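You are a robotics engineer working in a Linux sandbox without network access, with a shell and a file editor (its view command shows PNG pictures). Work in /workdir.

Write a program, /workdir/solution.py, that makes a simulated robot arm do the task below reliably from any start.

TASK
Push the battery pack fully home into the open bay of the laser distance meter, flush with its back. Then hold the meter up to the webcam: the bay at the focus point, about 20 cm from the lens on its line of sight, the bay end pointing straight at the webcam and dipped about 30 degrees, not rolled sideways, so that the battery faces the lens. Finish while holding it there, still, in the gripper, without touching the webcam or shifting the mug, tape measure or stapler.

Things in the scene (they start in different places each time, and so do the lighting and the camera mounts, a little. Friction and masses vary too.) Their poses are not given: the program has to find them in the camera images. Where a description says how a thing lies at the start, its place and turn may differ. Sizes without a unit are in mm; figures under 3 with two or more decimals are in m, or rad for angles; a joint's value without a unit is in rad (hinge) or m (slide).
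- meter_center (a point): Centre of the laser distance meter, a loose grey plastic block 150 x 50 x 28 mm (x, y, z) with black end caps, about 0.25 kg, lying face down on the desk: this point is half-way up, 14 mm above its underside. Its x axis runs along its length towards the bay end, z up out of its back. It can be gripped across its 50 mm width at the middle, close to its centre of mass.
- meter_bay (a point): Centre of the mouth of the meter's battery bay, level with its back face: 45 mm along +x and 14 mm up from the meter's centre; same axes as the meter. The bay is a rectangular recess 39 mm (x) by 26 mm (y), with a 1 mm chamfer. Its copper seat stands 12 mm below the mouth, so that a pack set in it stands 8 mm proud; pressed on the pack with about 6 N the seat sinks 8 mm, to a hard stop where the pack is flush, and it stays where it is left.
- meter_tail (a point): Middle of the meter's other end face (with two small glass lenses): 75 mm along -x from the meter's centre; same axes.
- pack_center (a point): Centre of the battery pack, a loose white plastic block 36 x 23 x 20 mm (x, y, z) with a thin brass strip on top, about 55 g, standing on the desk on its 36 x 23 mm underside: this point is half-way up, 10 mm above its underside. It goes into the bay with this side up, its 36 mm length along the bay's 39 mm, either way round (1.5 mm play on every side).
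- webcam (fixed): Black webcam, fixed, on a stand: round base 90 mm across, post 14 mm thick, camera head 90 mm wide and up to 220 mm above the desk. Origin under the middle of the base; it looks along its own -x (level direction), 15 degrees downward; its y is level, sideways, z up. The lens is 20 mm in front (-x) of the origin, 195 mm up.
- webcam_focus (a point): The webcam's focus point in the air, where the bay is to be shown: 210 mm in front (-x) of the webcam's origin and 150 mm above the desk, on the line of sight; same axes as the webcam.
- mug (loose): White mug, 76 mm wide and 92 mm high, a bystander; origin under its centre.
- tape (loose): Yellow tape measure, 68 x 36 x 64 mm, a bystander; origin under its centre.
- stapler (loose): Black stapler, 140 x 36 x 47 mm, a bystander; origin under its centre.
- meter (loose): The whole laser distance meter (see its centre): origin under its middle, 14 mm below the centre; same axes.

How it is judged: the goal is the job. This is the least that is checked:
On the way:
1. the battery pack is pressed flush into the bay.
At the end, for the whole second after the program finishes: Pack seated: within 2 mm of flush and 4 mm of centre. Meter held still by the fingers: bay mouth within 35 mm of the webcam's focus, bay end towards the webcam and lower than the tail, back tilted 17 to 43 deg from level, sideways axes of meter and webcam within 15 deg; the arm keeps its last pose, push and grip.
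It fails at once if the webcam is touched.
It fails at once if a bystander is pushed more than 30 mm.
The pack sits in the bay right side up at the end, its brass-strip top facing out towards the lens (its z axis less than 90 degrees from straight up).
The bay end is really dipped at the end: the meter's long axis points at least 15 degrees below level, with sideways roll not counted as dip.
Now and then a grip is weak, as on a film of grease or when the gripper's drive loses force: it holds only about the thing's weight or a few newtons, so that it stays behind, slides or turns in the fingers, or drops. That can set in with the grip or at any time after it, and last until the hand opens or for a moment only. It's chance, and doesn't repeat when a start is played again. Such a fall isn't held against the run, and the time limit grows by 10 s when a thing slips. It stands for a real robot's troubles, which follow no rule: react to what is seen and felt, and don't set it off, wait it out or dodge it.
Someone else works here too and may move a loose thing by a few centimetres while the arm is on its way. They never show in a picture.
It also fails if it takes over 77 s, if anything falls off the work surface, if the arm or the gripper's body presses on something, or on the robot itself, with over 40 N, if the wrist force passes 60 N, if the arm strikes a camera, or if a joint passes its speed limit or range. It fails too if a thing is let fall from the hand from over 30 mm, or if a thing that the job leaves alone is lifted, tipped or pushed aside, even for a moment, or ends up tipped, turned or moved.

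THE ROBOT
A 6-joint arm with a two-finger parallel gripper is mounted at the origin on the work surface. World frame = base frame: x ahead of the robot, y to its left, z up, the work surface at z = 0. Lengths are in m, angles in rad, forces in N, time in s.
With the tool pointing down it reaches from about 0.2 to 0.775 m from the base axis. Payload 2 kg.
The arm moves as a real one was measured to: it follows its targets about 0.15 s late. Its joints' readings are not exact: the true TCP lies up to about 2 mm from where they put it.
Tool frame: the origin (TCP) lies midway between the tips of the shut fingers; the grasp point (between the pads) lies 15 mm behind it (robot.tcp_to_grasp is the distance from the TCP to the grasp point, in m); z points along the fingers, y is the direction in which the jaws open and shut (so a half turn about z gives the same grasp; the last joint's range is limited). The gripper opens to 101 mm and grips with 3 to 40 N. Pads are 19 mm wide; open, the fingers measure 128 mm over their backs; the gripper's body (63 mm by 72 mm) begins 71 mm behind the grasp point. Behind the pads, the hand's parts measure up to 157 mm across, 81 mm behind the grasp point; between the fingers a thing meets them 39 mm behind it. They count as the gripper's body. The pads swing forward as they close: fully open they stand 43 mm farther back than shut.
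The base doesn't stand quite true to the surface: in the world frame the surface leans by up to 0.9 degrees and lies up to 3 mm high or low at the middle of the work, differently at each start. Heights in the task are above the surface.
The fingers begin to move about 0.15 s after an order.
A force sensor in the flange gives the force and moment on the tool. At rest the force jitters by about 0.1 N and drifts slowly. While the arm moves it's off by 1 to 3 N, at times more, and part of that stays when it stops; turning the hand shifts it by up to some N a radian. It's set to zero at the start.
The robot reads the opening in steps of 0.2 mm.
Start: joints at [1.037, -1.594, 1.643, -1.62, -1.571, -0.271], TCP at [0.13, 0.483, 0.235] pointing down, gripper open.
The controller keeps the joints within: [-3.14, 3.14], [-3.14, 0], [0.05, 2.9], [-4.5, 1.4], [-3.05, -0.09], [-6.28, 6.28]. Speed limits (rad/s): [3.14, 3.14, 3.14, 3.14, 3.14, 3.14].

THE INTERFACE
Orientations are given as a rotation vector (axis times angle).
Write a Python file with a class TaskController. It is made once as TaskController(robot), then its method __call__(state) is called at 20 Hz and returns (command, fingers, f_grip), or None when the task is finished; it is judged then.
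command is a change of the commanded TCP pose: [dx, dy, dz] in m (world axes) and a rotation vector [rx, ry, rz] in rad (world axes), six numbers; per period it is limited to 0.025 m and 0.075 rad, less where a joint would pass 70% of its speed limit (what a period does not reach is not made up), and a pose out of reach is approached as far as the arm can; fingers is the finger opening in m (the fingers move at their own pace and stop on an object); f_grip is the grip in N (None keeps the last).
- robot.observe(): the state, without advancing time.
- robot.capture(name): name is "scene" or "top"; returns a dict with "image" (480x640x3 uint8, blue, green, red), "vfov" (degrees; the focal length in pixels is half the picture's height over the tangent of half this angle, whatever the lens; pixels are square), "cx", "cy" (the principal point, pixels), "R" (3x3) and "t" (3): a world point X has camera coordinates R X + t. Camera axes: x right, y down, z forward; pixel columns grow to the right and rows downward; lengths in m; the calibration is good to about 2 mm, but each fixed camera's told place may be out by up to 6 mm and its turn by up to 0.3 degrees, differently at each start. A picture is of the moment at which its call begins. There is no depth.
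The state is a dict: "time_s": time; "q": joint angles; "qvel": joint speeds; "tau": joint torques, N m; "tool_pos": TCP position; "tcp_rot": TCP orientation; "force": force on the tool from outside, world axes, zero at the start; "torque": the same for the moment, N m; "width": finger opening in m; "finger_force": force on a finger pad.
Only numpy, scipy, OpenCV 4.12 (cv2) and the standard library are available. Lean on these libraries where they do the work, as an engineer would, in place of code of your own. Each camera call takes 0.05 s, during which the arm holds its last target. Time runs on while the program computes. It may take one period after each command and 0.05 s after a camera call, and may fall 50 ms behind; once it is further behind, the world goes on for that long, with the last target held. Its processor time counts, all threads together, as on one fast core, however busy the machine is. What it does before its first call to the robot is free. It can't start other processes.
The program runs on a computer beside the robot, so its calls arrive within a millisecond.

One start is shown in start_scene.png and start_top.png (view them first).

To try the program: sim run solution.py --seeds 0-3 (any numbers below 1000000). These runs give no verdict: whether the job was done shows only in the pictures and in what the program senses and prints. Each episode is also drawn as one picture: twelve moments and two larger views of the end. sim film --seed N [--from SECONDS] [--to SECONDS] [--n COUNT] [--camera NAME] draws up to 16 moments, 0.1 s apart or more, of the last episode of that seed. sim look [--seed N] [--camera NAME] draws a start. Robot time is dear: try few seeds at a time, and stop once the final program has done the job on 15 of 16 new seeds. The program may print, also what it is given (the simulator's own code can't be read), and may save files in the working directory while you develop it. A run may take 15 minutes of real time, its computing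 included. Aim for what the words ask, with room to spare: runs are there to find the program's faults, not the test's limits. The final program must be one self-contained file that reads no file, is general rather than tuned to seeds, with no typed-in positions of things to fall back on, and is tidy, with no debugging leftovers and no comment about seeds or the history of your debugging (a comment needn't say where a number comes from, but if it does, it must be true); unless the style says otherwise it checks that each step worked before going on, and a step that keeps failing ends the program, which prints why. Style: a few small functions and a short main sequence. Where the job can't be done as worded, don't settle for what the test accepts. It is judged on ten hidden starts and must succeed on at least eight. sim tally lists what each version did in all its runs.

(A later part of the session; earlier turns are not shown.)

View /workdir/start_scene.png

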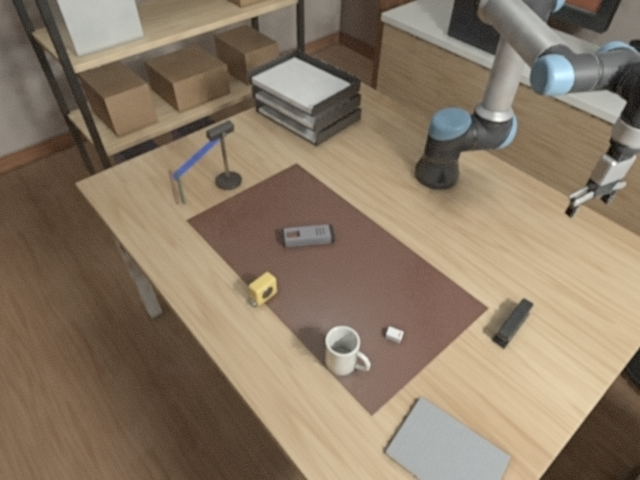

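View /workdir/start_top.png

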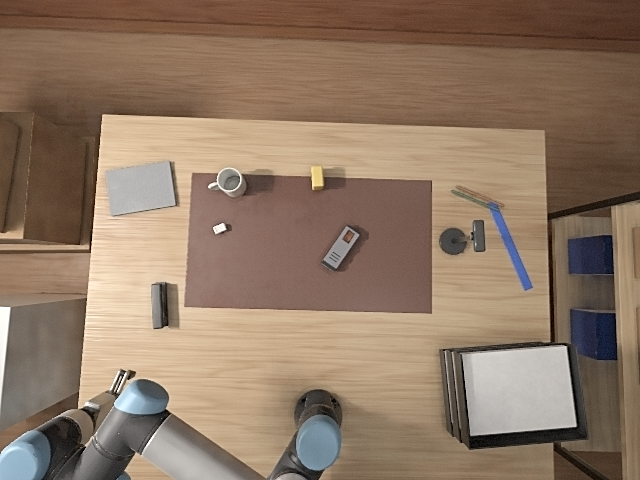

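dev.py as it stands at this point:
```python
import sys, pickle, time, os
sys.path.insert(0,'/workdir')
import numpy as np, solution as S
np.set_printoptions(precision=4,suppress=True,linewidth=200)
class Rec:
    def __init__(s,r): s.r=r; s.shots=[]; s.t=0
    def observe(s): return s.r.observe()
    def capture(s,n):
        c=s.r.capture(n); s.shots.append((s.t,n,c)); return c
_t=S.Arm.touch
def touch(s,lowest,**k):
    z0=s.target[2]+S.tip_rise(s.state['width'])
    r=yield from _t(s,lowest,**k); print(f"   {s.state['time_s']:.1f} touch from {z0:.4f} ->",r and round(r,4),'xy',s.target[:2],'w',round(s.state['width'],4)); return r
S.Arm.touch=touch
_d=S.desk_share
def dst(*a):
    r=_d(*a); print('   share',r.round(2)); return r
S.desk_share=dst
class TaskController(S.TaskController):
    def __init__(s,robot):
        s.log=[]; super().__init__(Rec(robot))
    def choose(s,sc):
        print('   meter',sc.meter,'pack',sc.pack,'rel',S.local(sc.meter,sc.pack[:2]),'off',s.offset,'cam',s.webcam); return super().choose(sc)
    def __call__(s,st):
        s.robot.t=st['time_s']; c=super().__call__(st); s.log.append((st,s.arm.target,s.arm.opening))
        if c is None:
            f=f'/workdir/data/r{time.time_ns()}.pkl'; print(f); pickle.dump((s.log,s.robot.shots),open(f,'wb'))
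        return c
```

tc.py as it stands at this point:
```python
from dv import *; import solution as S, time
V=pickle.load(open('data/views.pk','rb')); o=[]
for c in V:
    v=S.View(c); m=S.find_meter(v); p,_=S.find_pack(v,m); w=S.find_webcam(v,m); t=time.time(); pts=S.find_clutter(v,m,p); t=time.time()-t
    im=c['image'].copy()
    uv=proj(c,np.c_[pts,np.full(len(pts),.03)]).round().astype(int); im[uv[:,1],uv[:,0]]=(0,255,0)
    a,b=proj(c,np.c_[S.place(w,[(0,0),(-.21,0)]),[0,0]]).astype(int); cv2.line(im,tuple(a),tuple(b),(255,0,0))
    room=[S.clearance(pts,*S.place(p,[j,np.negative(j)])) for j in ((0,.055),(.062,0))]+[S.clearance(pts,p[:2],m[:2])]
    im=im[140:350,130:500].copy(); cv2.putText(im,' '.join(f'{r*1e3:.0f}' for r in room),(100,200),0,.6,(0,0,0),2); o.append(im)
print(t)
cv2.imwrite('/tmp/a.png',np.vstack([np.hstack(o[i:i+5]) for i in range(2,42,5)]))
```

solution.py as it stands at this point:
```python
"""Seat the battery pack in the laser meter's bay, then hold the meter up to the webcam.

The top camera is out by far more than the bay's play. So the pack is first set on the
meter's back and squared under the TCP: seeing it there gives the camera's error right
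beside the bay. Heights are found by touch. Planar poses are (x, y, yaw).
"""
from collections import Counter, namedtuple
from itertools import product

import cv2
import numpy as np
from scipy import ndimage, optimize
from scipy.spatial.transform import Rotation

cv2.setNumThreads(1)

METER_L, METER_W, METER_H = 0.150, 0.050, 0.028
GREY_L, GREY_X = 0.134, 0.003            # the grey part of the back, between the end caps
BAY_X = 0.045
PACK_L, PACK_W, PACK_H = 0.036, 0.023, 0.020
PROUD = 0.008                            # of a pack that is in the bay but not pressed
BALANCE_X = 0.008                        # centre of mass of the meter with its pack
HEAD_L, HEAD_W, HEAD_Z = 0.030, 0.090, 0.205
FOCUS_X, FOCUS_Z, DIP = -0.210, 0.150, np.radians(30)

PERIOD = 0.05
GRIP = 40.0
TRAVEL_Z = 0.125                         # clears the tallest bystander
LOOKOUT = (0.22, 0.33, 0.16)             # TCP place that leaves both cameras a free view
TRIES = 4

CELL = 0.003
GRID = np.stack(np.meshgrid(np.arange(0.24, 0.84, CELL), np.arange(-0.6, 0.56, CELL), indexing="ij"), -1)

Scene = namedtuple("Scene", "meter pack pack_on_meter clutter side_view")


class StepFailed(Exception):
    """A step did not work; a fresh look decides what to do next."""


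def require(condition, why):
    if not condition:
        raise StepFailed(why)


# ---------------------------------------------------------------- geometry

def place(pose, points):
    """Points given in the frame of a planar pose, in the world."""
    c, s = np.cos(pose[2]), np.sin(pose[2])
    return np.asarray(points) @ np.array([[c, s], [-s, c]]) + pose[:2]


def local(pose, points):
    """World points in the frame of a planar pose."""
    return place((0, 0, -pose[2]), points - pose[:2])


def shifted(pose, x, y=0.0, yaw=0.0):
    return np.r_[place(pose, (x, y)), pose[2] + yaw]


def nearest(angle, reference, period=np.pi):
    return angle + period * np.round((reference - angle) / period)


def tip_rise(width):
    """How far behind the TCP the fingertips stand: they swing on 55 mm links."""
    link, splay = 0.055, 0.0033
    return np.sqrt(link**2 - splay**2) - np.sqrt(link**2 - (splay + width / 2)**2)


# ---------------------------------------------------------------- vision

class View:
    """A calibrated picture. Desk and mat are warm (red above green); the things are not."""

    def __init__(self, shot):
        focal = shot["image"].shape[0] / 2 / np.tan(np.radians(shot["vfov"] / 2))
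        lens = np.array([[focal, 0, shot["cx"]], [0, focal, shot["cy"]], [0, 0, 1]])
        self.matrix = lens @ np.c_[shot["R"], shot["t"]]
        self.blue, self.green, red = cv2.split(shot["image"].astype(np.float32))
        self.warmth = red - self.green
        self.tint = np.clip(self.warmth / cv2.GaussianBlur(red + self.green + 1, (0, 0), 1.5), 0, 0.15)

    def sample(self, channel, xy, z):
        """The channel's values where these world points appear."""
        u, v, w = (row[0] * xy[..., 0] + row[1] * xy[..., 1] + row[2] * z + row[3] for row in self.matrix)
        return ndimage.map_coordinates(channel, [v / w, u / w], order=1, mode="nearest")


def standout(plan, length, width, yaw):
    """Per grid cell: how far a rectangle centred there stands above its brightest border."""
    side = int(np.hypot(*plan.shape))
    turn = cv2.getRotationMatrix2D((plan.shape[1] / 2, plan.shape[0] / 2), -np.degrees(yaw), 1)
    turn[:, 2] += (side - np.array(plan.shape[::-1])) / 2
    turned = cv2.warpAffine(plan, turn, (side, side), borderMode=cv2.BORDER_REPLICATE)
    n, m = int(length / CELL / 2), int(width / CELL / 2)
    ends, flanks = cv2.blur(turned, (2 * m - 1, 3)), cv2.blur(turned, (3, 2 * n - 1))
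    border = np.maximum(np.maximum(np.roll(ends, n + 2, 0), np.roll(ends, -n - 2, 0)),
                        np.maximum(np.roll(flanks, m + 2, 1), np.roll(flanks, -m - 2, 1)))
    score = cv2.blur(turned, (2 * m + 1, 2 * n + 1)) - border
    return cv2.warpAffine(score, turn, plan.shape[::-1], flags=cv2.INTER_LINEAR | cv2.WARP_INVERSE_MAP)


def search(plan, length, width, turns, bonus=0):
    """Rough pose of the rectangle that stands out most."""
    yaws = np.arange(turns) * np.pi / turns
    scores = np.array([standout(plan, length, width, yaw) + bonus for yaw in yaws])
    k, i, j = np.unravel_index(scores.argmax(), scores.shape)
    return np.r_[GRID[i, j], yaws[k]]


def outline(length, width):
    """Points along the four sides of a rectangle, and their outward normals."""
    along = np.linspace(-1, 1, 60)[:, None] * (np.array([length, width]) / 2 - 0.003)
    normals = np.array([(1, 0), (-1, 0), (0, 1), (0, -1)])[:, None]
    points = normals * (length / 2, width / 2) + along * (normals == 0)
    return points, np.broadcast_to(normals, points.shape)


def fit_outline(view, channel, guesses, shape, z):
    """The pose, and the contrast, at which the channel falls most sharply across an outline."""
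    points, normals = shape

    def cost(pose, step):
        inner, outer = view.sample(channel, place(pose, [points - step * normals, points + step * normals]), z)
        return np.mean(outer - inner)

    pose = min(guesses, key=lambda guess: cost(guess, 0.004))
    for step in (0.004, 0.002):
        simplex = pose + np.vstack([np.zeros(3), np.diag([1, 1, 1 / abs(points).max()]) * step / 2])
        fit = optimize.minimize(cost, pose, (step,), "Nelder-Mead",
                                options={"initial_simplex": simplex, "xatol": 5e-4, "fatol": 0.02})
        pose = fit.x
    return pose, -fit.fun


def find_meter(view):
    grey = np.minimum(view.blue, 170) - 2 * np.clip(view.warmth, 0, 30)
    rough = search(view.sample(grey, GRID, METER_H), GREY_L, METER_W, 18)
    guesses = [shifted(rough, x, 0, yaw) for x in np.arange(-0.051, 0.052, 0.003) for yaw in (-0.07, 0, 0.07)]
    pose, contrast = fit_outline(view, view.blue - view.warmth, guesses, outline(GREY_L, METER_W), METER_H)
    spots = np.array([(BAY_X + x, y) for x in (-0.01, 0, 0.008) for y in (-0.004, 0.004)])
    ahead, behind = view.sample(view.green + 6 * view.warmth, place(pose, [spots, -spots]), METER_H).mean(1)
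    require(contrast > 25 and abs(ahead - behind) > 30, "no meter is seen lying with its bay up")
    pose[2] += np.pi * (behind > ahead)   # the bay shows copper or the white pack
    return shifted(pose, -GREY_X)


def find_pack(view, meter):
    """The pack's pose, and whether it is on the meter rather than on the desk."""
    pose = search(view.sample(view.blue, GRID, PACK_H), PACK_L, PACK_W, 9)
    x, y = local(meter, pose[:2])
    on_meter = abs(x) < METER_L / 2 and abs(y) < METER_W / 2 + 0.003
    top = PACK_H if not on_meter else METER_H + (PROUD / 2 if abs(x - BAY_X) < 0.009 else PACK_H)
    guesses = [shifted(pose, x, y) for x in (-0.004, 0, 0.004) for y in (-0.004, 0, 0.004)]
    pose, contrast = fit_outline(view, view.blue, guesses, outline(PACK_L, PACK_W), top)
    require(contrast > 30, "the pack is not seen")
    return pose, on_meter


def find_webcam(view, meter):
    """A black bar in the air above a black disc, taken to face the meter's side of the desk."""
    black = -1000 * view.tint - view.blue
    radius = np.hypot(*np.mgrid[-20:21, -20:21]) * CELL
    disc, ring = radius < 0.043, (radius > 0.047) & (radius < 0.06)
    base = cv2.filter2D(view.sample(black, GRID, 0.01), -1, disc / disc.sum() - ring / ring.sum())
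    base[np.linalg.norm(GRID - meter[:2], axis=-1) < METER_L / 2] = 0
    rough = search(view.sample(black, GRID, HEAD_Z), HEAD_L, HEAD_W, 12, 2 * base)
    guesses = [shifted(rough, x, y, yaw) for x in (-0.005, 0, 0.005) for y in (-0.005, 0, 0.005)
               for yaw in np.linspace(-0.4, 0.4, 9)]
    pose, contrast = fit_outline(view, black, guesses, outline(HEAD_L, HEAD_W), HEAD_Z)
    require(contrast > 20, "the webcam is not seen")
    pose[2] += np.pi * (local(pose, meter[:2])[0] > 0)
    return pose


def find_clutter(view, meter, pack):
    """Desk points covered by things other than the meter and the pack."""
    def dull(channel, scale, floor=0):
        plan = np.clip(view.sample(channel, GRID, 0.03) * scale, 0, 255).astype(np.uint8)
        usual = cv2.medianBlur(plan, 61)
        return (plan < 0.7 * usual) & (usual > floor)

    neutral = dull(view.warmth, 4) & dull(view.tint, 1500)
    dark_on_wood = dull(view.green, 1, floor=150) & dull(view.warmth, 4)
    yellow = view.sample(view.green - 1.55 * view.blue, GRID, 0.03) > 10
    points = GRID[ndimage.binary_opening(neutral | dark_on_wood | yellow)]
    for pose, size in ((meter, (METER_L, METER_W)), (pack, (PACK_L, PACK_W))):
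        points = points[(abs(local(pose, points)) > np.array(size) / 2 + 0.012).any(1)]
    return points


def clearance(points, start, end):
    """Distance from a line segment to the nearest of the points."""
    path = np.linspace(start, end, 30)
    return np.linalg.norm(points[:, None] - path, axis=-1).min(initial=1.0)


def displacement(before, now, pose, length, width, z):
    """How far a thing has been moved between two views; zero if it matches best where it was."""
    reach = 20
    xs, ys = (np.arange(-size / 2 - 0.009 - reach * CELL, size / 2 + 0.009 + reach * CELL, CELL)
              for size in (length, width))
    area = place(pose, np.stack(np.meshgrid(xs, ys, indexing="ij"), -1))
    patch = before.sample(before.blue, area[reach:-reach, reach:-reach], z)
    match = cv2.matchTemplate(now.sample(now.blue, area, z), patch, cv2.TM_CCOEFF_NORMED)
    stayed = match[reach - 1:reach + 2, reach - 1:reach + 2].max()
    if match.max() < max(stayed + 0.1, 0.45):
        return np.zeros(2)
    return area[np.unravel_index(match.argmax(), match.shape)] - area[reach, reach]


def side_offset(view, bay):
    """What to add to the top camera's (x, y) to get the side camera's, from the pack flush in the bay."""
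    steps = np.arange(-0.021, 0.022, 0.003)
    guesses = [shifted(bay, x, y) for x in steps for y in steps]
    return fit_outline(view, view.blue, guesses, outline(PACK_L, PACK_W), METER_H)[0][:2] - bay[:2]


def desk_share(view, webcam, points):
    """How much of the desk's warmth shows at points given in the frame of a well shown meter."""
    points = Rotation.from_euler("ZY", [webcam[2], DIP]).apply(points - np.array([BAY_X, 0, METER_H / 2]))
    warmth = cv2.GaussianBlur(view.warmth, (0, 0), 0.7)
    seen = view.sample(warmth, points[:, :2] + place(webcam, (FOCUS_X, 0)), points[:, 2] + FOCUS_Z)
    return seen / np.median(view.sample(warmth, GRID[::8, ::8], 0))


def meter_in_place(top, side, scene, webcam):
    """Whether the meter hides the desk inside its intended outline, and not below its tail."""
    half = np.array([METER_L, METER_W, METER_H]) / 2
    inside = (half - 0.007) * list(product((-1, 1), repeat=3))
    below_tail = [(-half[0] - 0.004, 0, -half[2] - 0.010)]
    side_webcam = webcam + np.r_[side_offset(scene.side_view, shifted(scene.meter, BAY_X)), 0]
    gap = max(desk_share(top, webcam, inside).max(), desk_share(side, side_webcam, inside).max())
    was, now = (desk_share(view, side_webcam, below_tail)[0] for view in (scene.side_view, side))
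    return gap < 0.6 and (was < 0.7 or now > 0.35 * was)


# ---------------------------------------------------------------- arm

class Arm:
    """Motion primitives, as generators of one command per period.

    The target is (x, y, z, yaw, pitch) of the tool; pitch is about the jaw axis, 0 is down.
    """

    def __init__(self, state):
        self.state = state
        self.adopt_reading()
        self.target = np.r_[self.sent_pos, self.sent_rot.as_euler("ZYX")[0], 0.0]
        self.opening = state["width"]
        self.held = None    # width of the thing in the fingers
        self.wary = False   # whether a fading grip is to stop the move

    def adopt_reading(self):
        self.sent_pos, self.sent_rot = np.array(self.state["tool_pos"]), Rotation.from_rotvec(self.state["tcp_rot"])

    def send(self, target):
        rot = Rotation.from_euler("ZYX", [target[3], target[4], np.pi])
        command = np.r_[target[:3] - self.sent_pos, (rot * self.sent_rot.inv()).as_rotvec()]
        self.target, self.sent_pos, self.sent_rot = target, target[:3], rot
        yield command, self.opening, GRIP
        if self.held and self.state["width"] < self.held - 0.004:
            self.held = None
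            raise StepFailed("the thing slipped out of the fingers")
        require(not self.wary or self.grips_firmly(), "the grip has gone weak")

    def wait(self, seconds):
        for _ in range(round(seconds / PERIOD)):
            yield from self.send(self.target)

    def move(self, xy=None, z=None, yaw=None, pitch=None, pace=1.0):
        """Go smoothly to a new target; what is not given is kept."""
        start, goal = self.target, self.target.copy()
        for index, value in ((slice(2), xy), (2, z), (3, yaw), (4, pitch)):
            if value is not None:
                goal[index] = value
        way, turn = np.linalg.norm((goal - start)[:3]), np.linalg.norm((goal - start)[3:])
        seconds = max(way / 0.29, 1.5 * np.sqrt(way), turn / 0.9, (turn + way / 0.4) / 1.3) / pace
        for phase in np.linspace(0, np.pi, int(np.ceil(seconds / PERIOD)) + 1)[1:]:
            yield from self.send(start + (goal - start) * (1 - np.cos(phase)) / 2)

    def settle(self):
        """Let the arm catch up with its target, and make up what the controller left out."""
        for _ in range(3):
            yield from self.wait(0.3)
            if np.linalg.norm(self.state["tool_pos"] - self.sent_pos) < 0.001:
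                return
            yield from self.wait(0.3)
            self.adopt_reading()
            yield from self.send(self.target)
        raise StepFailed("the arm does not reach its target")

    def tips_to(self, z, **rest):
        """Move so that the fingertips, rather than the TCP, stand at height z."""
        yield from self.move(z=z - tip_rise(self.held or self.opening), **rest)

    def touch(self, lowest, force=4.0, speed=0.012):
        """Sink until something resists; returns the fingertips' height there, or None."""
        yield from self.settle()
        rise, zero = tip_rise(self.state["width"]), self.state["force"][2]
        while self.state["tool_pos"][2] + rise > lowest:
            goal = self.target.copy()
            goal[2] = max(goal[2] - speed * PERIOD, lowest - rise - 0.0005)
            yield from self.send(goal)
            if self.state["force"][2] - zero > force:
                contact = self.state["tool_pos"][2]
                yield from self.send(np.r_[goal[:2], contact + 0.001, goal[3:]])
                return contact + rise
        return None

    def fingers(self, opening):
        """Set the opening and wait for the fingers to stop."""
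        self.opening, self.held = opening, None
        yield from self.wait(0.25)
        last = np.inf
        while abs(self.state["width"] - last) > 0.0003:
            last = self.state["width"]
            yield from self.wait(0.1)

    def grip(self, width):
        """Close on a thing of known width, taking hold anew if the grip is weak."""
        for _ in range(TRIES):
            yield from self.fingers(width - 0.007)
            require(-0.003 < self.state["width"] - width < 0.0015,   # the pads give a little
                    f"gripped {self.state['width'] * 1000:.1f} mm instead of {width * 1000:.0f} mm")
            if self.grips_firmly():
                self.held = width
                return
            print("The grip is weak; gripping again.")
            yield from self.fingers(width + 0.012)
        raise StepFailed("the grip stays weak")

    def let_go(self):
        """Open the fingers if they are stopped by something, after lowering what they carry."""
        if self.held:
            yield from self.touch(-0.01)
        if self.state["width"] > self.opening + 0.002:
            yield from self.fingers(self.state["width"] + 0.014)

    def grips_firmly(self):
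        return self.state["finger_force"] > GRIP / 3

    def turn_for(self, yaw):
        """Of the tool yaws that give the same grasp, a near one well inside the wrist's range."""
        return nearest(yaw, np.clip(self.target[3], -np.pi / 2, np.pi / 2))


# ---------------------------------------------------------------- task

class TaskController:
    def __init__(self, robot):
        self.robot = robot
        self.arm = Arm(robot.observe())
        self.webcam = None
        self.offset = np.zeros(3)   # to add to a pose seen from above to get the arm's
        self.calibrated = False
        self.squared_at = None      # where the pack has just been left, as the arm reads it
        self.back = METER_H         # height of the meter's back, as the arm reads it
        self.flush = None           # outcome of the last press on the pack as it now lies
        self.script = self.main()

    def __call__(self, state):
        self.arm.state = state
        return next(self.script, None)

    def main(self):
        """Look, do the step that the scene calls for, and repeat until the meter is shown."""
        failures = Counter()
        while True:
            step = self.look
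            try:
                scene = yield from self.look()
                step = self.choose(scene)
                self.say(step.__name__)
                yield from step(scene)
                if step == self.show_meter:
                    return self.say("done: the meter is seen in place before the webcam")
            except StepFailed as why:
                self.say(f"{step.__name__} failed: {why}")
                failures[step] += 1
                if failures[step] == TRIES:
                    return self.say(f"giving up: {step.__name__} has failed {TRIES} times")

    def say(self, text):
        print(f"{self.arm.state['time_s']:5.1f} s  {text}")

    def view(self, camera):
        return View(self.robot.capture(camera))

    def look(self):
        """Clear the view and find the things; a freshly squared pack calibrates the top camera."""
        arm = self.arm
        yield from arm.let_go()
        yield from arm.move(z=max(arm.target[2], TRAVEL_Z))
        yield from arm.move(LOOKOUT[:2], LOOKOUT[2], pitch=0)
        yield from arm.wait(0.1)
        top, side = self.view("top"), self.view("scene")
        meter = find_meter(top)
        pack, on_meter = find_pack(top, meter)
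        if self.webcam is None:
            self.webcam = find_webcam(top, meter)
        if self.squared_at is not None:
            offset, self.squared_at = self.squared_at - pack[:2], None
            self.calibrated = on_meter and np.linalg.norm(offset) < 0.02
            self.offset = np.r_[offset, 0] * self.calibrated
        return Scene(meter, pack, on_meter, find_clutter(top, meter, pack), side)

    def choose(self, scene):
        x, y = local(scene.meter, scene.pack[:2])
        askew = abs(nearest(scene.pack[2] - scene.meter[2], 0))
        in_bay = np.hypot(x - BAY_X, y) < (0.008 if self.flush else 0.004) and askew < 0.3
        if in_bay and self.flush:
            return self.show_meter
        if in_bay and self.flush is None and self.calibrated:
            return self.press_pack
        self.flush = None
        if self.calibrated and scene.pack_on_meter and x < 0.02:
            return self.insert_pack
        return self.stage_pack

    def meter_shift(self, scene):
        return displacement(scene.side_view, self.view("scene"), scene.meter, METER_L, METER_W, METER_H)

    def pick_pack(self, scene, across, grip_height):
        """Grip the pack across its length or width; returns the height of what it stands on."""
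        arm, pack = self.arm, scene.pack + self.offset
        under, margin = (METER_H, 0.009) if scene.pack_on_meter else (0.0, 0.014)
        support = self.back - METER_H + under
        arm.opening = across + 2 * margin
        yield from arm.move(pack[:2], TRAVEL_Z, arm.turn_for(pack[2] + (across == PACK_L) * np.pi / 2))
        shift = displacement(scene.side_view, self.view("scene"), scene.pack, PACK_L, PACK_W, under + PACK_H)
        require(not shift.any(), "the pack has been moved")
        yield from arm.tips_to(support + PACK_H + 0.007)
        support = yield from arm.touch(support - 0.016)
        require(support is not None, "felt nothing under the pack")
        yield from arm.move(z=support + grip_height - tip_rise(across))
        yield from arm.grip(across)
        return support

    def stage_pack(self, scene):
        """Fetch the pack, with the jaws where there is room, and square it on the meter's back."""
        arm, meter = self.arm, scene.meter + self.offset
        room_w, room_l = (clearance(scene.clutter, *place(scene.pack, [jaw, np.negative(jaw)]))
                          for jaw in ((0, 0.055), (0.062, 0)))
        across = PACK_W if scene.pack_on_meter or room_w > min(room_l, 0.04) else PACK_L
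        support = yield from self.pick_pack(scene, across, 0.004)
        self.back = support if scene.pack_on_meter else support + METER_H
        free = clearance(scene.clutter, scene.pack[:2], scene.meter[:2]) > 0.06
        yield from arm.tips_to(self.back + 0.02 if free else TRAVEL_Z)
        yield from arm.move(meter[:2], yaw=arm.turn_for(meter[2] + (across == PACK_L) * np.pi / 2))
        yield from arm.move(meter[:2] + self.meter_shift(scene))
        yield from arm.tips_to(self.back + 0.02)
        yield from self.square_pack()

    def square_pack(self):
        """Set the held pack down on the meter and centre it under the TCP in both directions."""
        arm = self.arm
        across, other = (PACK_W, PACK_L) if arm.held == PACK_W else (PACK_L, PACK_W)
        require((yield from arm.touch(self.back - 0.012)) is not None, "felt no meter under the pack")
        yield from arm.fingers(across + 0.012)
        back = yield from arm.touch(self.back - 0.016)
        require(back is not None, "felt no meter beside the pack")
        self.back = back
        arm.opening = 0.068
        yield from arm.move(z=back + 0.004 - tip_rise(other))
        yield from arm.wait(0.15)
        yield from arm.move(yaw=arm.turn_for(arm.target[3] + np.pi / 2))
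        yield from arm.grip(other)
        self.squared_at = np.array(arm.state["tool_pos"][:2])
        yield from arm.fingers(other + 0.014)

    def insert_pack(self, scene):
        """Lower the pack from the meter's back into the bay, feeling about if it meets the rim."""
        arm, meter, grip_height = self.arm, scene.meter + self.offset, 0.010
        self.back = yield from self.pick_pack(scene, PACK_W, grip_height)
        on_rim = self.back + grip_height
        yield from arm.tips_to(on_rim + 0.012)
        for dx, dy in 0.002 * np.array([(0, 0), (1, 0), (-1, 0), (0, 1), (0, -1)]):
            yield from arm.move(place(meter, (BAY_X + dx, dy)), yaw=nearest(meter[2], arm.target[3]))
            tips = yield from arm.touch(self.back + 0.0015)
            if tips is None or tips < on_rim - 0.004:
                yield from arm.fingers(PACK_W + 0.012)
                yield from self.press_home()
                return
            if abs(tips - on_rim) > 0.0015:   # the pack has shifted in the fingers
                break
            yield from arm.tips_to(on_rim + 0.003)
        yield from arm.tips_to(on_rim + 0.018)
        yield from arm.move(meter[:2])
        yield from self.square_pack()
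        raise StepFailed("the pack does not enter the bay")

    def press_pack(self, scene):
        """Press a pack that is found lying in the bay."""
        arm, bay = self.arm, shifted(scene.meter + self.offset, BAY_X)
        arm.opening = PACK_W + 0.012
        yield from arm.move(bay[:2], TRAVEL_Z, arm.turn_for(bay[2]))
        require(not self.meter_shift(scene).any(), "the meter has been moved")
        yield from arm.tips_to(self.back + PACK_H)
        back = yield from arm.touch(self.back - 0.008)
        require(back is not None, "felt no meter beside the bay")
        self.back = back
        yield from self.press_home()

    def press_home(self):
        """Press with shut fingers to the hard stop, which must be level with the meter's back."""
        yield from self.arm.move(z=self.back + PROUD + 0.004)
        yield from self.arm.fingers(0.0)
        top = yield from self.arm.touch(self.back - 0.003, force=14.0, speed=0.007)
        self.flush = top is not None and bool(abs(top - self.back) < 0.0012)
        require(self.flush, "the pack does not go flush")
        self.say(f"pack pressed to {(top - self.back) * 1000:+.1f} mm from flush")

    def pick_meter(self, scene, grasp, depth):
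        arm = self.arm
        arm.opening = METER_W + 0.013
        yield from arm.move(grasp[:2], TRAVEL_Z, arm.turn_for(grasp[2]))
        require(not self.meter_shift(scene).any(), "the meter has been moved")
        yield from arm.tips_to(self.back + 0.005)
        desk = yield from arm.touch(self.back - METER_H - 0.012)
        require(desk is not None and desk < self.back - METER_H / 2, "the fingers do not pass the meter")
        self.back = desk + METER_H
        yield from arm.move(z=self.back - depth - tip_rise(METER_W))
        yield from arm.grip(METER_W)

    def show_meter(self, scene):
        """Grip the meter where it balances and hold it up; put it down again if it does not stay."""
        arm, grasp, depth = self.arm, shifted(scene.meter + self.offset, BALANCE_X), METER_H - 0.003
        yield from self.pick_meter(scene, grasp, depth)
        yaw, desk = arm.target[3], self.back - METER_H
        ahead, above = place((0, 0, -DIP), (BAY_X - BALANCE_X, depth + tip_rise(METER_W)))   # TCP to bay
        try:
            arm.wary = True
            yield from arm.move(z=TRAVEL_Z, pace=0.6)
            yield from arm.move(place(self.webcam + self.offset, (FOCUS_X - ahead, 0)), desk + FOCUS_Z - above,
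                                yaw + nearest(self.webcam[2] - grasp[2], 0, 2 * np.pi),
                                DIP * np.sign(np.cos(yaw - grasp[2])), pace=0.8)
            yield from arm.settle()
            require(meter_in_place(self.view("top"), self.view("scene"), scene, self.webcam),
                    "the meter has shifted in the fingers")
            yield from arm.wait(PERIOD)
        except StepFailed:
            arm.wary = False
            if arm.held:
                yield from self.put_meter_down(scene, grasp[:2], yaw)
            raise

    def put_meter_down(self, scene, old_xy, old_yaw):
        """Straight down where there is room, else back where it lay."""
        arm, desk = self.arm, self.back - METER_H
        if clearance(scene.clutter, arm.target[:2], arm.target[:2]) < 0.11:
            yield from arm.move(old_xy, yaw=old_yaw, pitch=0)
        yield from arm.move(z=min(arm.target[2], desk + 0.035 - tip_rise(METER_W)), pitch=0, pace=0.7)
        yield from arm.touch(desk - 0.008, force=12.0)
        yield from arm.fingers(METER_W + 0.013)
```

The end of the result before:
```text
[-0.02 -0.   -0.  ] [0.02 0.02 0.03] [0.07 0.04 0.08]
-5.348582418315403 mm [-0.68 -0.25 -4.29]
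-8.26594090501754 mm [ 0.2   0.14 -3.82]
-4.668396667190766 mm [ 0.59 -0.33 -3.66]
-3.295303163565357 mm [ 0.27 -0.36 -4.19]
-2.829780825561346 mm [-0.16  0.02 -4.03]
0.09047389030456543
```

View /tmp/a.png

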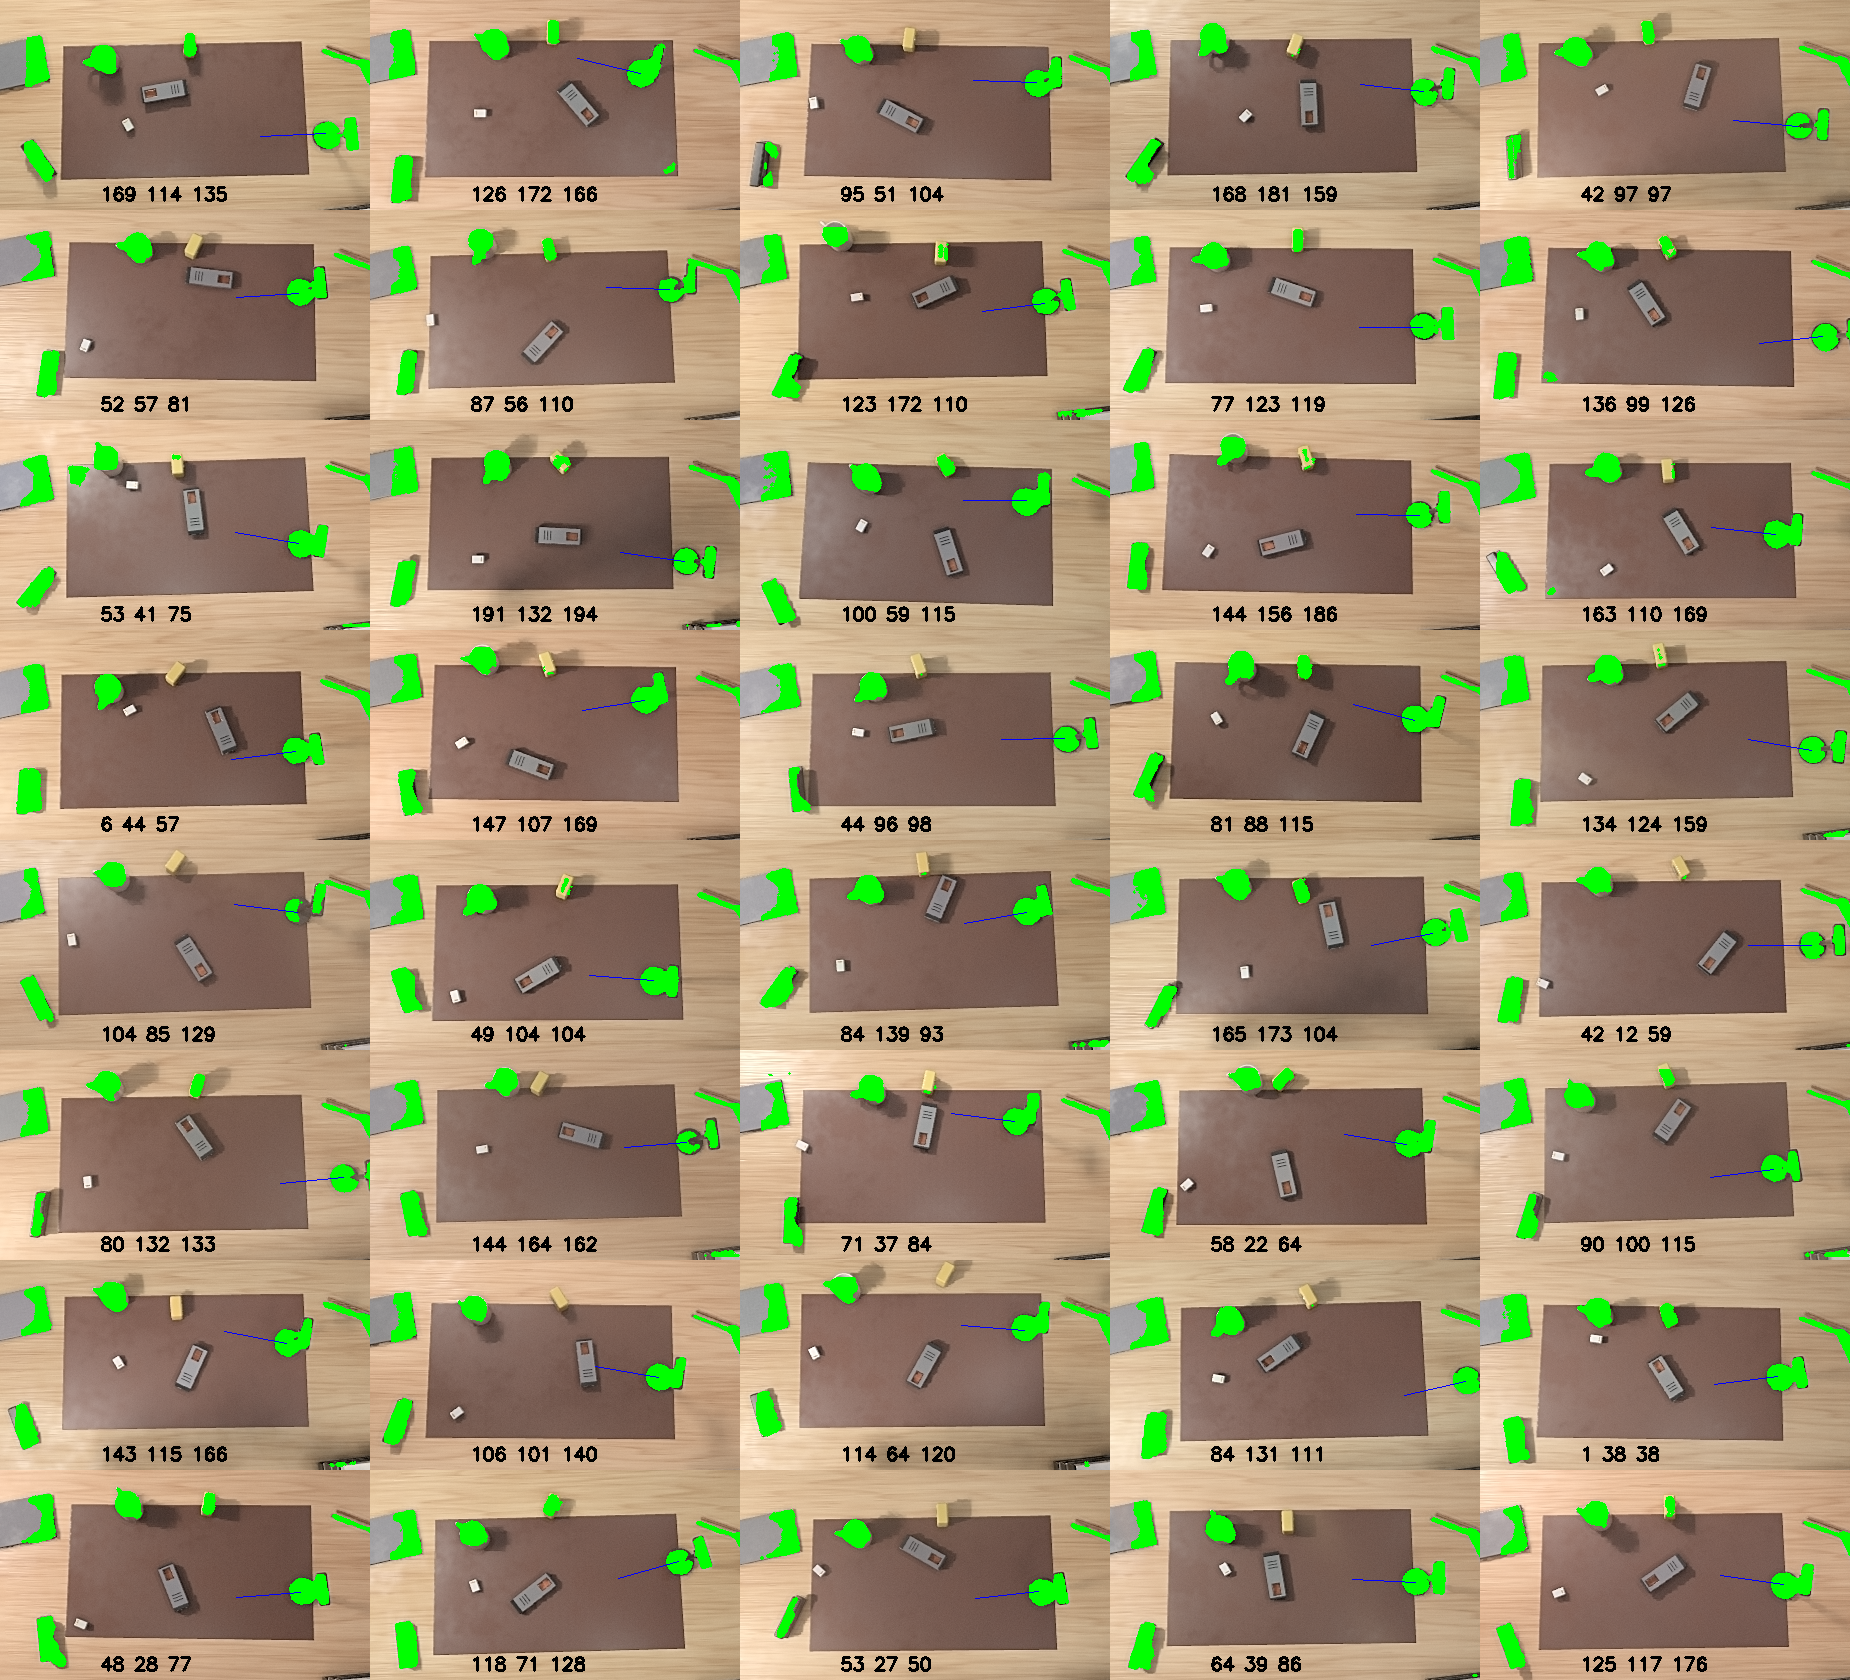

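```bash
cd /workdir; python3 - <<'E'
s=open('solution.py').read()
s=s.replace("""    yellow = view.sample(view.green - 1.55 * view.blue, GRID, 0.03) > 10
""","""    yellowness = view.sample(view.green - view.blue - view.warmth, GRID, 0.03)
    yellow = yellowness > np.percentile(yellowness, 90) + 13
""").replace("BALANCE_X = 0.008","BALANCE_X = 0.004")
open('solution.py','w').write(s)
E
python3 tc.py; python3 -c "
import cv2,numpy as np
a=cv2.imread('/tmp/a.png'); cv2.imwrite('/tmp/a.png',np.vstack([a[i*210:i*210+90] for i in range(8)]))"; time sim run dev.py --seeds 5,106,111,130
```

View /tmp/a.png

```text
0.09401893615722656
seed 5: ran (45.88 s, 0.33 s of it while the program computed)
  peaks (forces smoothed over 0.04 s; joint_speed as a share of its limit): {'wrist_N': 25.57, 'joint_speed': 0.59}
  printed:
       meter [ 0.544  -0.0113  3.1571] pack [0.5069 0.1914 2.3711] rel [ 0.034  -0.2032] off [0. 0. 0.] cam [ 0.5755 -0.3914  4.5787]
      0.8 s  stage_pack
       5.8 touch from 0.0270 -> 0.0007 xy [0.5069 0.1914] w 0.0511
       11.6 touch from 0.0485 -> 0.0303 xy [ 0.544  -0.0113] w 0.0215
       13.1 touch from 0.0336 -> 0.0262 xy [ 0.544  -0.0113] w 0.0352
       meter [ 0.5441 -0.0111  3.1562] pack [ 0.5424 -0.01   -0.0151] rel [ 0.0016 -0.0011] off [ 0.0018 -0.0013  0.    ] cam [ 0.5755 -0.3914  4.5787]
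     18.4 s  insert_pack
       23.9 touch from 0.0532 -> 0.0261 xy [ 0.5443 -0.0113] w 0.0411
       27.2 touch from 0.0479 -> None xy [ 0.5009 -0.0131] w 0.0211
       30.8 touch from 0.0381 -> 0.0258 xy [ 0.5009 -0.0131] w 0.0
     30.8 s  pack pressed to -0.3 mm from flush
       meter [ 0.5442 -0.0113  3.1594] pack [ 0.5002 -0.0116  0.0741] rel [ 0.044  -0.0005] off [ 0.0018 -0.0013  0.    ] cam [ 0.5755 -0.3914  4.5787]
     33.0 s  show_meter
       40.4 touch from 0.0311 -> -0.0018 xy [ 0.542  -0.0127] w 0.0632
       share [0.16 0.07 0.16 0.15 0.15 0.16 0.16 0.19]
       share [0.14 0.07 0.07 0.01 0.1  0.13 0.21 0.11]
       share [1.09]
       share [0.97]
     44.6 s  done: the meter is seen in place before the webcam
    /workdir/data/r1799218417385585537.pkl
seed 106: ran (43.83 s, 0.33 s of it while the program computed)
  peaks (forces smoothed over 0.04 s; joint_speed as a share of its limit): {'wrist_N': 20.66, 'joint_speed': 0.44}
  printed:
       meter [0.5879 0.0146 0.0862] pack [0.6822 0.2147 1.4287] rel [0.1112 0.1913] off [0. 0. 0.] cam [ 0.47   -0.3304  4.4985]
      0.8 s  stage_pack
       5.9 touch from 0.0270 -> 0.002 xy [0.6822 0.2147] w 0.0511
       10.5 touch from 0.0498 -> 0.0316 xy [0.5879 0.0146] w 0.0217
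       12.0 touch from 0.0349 -> 0.0275 xy [0.5879 0.0146] w 0.0352
       meter [0.588  0.0147 0.0837] pack [0.5871 0.0122 0.09  ] rel [-0.0011 -0.0024] off [0.0011 0.0023 0.    ] cam [ 0.47   -0.3304  4.4985]
     17.3 s  insert_pack
       22.9 touch from 0.0545 -> 0.0274 xy [0.5882 0.0145] w 0.0411
       26.3 touch from 0.0491 -> None xy [0.634  0.0208] w 0.0211
       29.8 touch from 0.0394 -> 0.0276 xy [0.634  0.0208] w 0.0
     29.8 s  pack pressed to +0.2 mm from flush
       meter [0.5882 0.0147 0.0834] pack [0.6339 0.0177 0.0949] rel [ 0.0458 -0.0008] off [0.0011 0.0023 0.    ] cam [ 0.47   -0.3304  4.4985]
     32.2 s  show_meter
       37.8 touch from 0.0324 -> -0.0005 xy [0.5933 0.0173] w 0.0632
       share [0.16 0.09 0.04 0.05 0.23 0.35 0.12 0.19]
       share [ 0.03  0.01  0.05 -0.04 -0.05  0.02  0.28  0.16]
       share [0.97]
       share [0.87]
     42.5 s  done: the meter is seen in place before the webcam
    /workdir/data/r1799218410998537613.pkl
seed 111: ran (44.94 s, 0.34 s of it while the program computed)
  peaks (forces smoothed over 0.04 s; joint_speed as a share of its limit): {'wrist_N': 20.92, 'joint_speed': 0.56}
  printed:
       meter [ 0.5643 -0.0919  0.3695] pack [0.6359 0.2047 2.0677] rel [0.1739 0.2507] off [0. 0. 0.] cam [ 0.4931 -0.3381  4.8169]
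      0.8 s  stage_pack
       5.9 touch from 0.0270 -> 0.0004 xy [0.6359 0.2047] w 0.0641
       11.1 touch from 0.0482 -> 0.0344 xy [ 0.5643 -0.0919] w 0.0348
       12.7 touch from 0.0386 -> 0.0303 xy [ 0.5643 -0.0919] w 0.0482
       meter [ 0.5641 -0.0908  0.3682] pack [ 0.5633 -0.0985  0.3727] rel [-0.0035 -0.0069] off [0.0011 0.0064 0.    ] cam [ 0.4931 -0.3381  4.8169]
     18.4 s  insert_pack
       23.7 touch from 0.0573 -> 0.0301 xy [ 0.5645 -0.092 ] w 0.0411
       27.1 touch from 0.0519 -> None xy [ 0.6072 -0.0682] w 0.0211
       30.6 touch from 0.0421 -> 0.0299 xy [ 0.6072 -0.0682] w 0.0
     30.6 s  pack pressed to -0.3 mm from flush
       meter [ 0.5646 -0.0921  0.3677] pack [ 0.6069 -0.0752  0.3745] rel [0.0455 0.0005] off [0.0011 0.0064 0.    ] cam [ 0.4931 -0.3381  4.8169]
     33.2 s  show_meter
       39.0 touch from 0.0351 -> 0.0022 xy [ 0.5695 -0.0842] w 0.063
       share [0.22 0.21 0.17 0.14 0.16 0.19 0.19 0.2 ]
       share [0.17 0.06 0.21 0.03 0.03 0.04 0.45 0.35]
       share [0.93]
       share [0.86]
     43.6 s  done: the meter is seen in place before the webcam
    /workdir/data/r1799218421609646453.pkl
seed 130: ran (46.98 s, 0.43 s of it while the program computed)
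  peaks (forces smoothed over 0.04 s; joint_speed as a share of its limit): {'wrist_N': 26.11, 'joint_speed': 0.44}; upsets: ['pack was moved 34 mm at 2.1 s']
  printed:
       meter [0.518  0.0263 0.5767] pack [0.644  0.2607 1.4379] rel [0.2334 0.1277] off [0. 0. 0.] cam [ 0.5268 -0.348   4.8502]
      0.8 s  stage_pack
      3.0 s  stage_pack failed: the pack has been moved
       meter [0.5179 0.0264 0.5764] pack [0.6724 0.2797 1.4544] rel [0.2676 0.1282] off [0. 0. 0.] cam [ 0.5268 -0.348   4.8502]
      4.7 s  stage_pack
       9.5 touch from 0.0270 -> 0.0035 xy [0.6724 0.2797] w 0.0641
       14.5 touch from 0.0513 -> 0.0339 xy [0.5179 0.0264] w 0.0348
       16.2 touch from 0.0382 -> 0.0297 xy [0.5179 0.0264] w 0.0482
       meter [0.5181 0.0264 0.5781] pack [0.5188 0.0311 0.5532] rel [0.0032 0.0035] off [-0.0007 -0.0047  0.    ] cam [ 0.5268 -0.348   4.8502]
     21.4 s  insert_pack
       26.4 touch from 0.0567 -> 0.0297 xy [0.5182 0.0263] w 0.0411
       29.7 touch from 0.0514 -> None xy [0.5551 0.0463] w 0.0211
       33.2 touch from 0.0417 -> 0.0297 xy [0.5551 0.0463] w 0.0
     33.2 s  pack pressed to +0.1 mm from flush
       meter [0.5184 0.0262 0.576 ] pack [0.5559 0.051  0.5903] rel [0.0449 0.0003] off [-0.0007 -0.0047  0.    ] cam [ 0.5268 -0.348   4.8502]
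     35.4 s  show_meter
       40.8 touch from 0.0347 -> 0.0018 xy [0.5211 0.0237] w 0.0632
       share [0.17 0.14 0.11 0.12 0.13 0.16 0.16 0.18]
       share [0.2  0.16 0.32 0.16 0.19 0.13 0.55 0.44]
       share [1.07]
       share [0.99]
     45.7 s  done: the meter is seen in place before the webcam
    /workdir/data/r1799218421656962850.pkl
seed 5 drawn, picture: /workdir/pics/film_17_5.png
seed 106 drawn, picture: /workdir/pics/film_17_106.png
seed 111 drawn, picture: /workdir/pics/film_17_111.png
seed 130 drawn, picture: /workdir/pics/film_17_130.png
4 run

real	1m43.594s
user	0m0.085s
sys	0m0.016s
```

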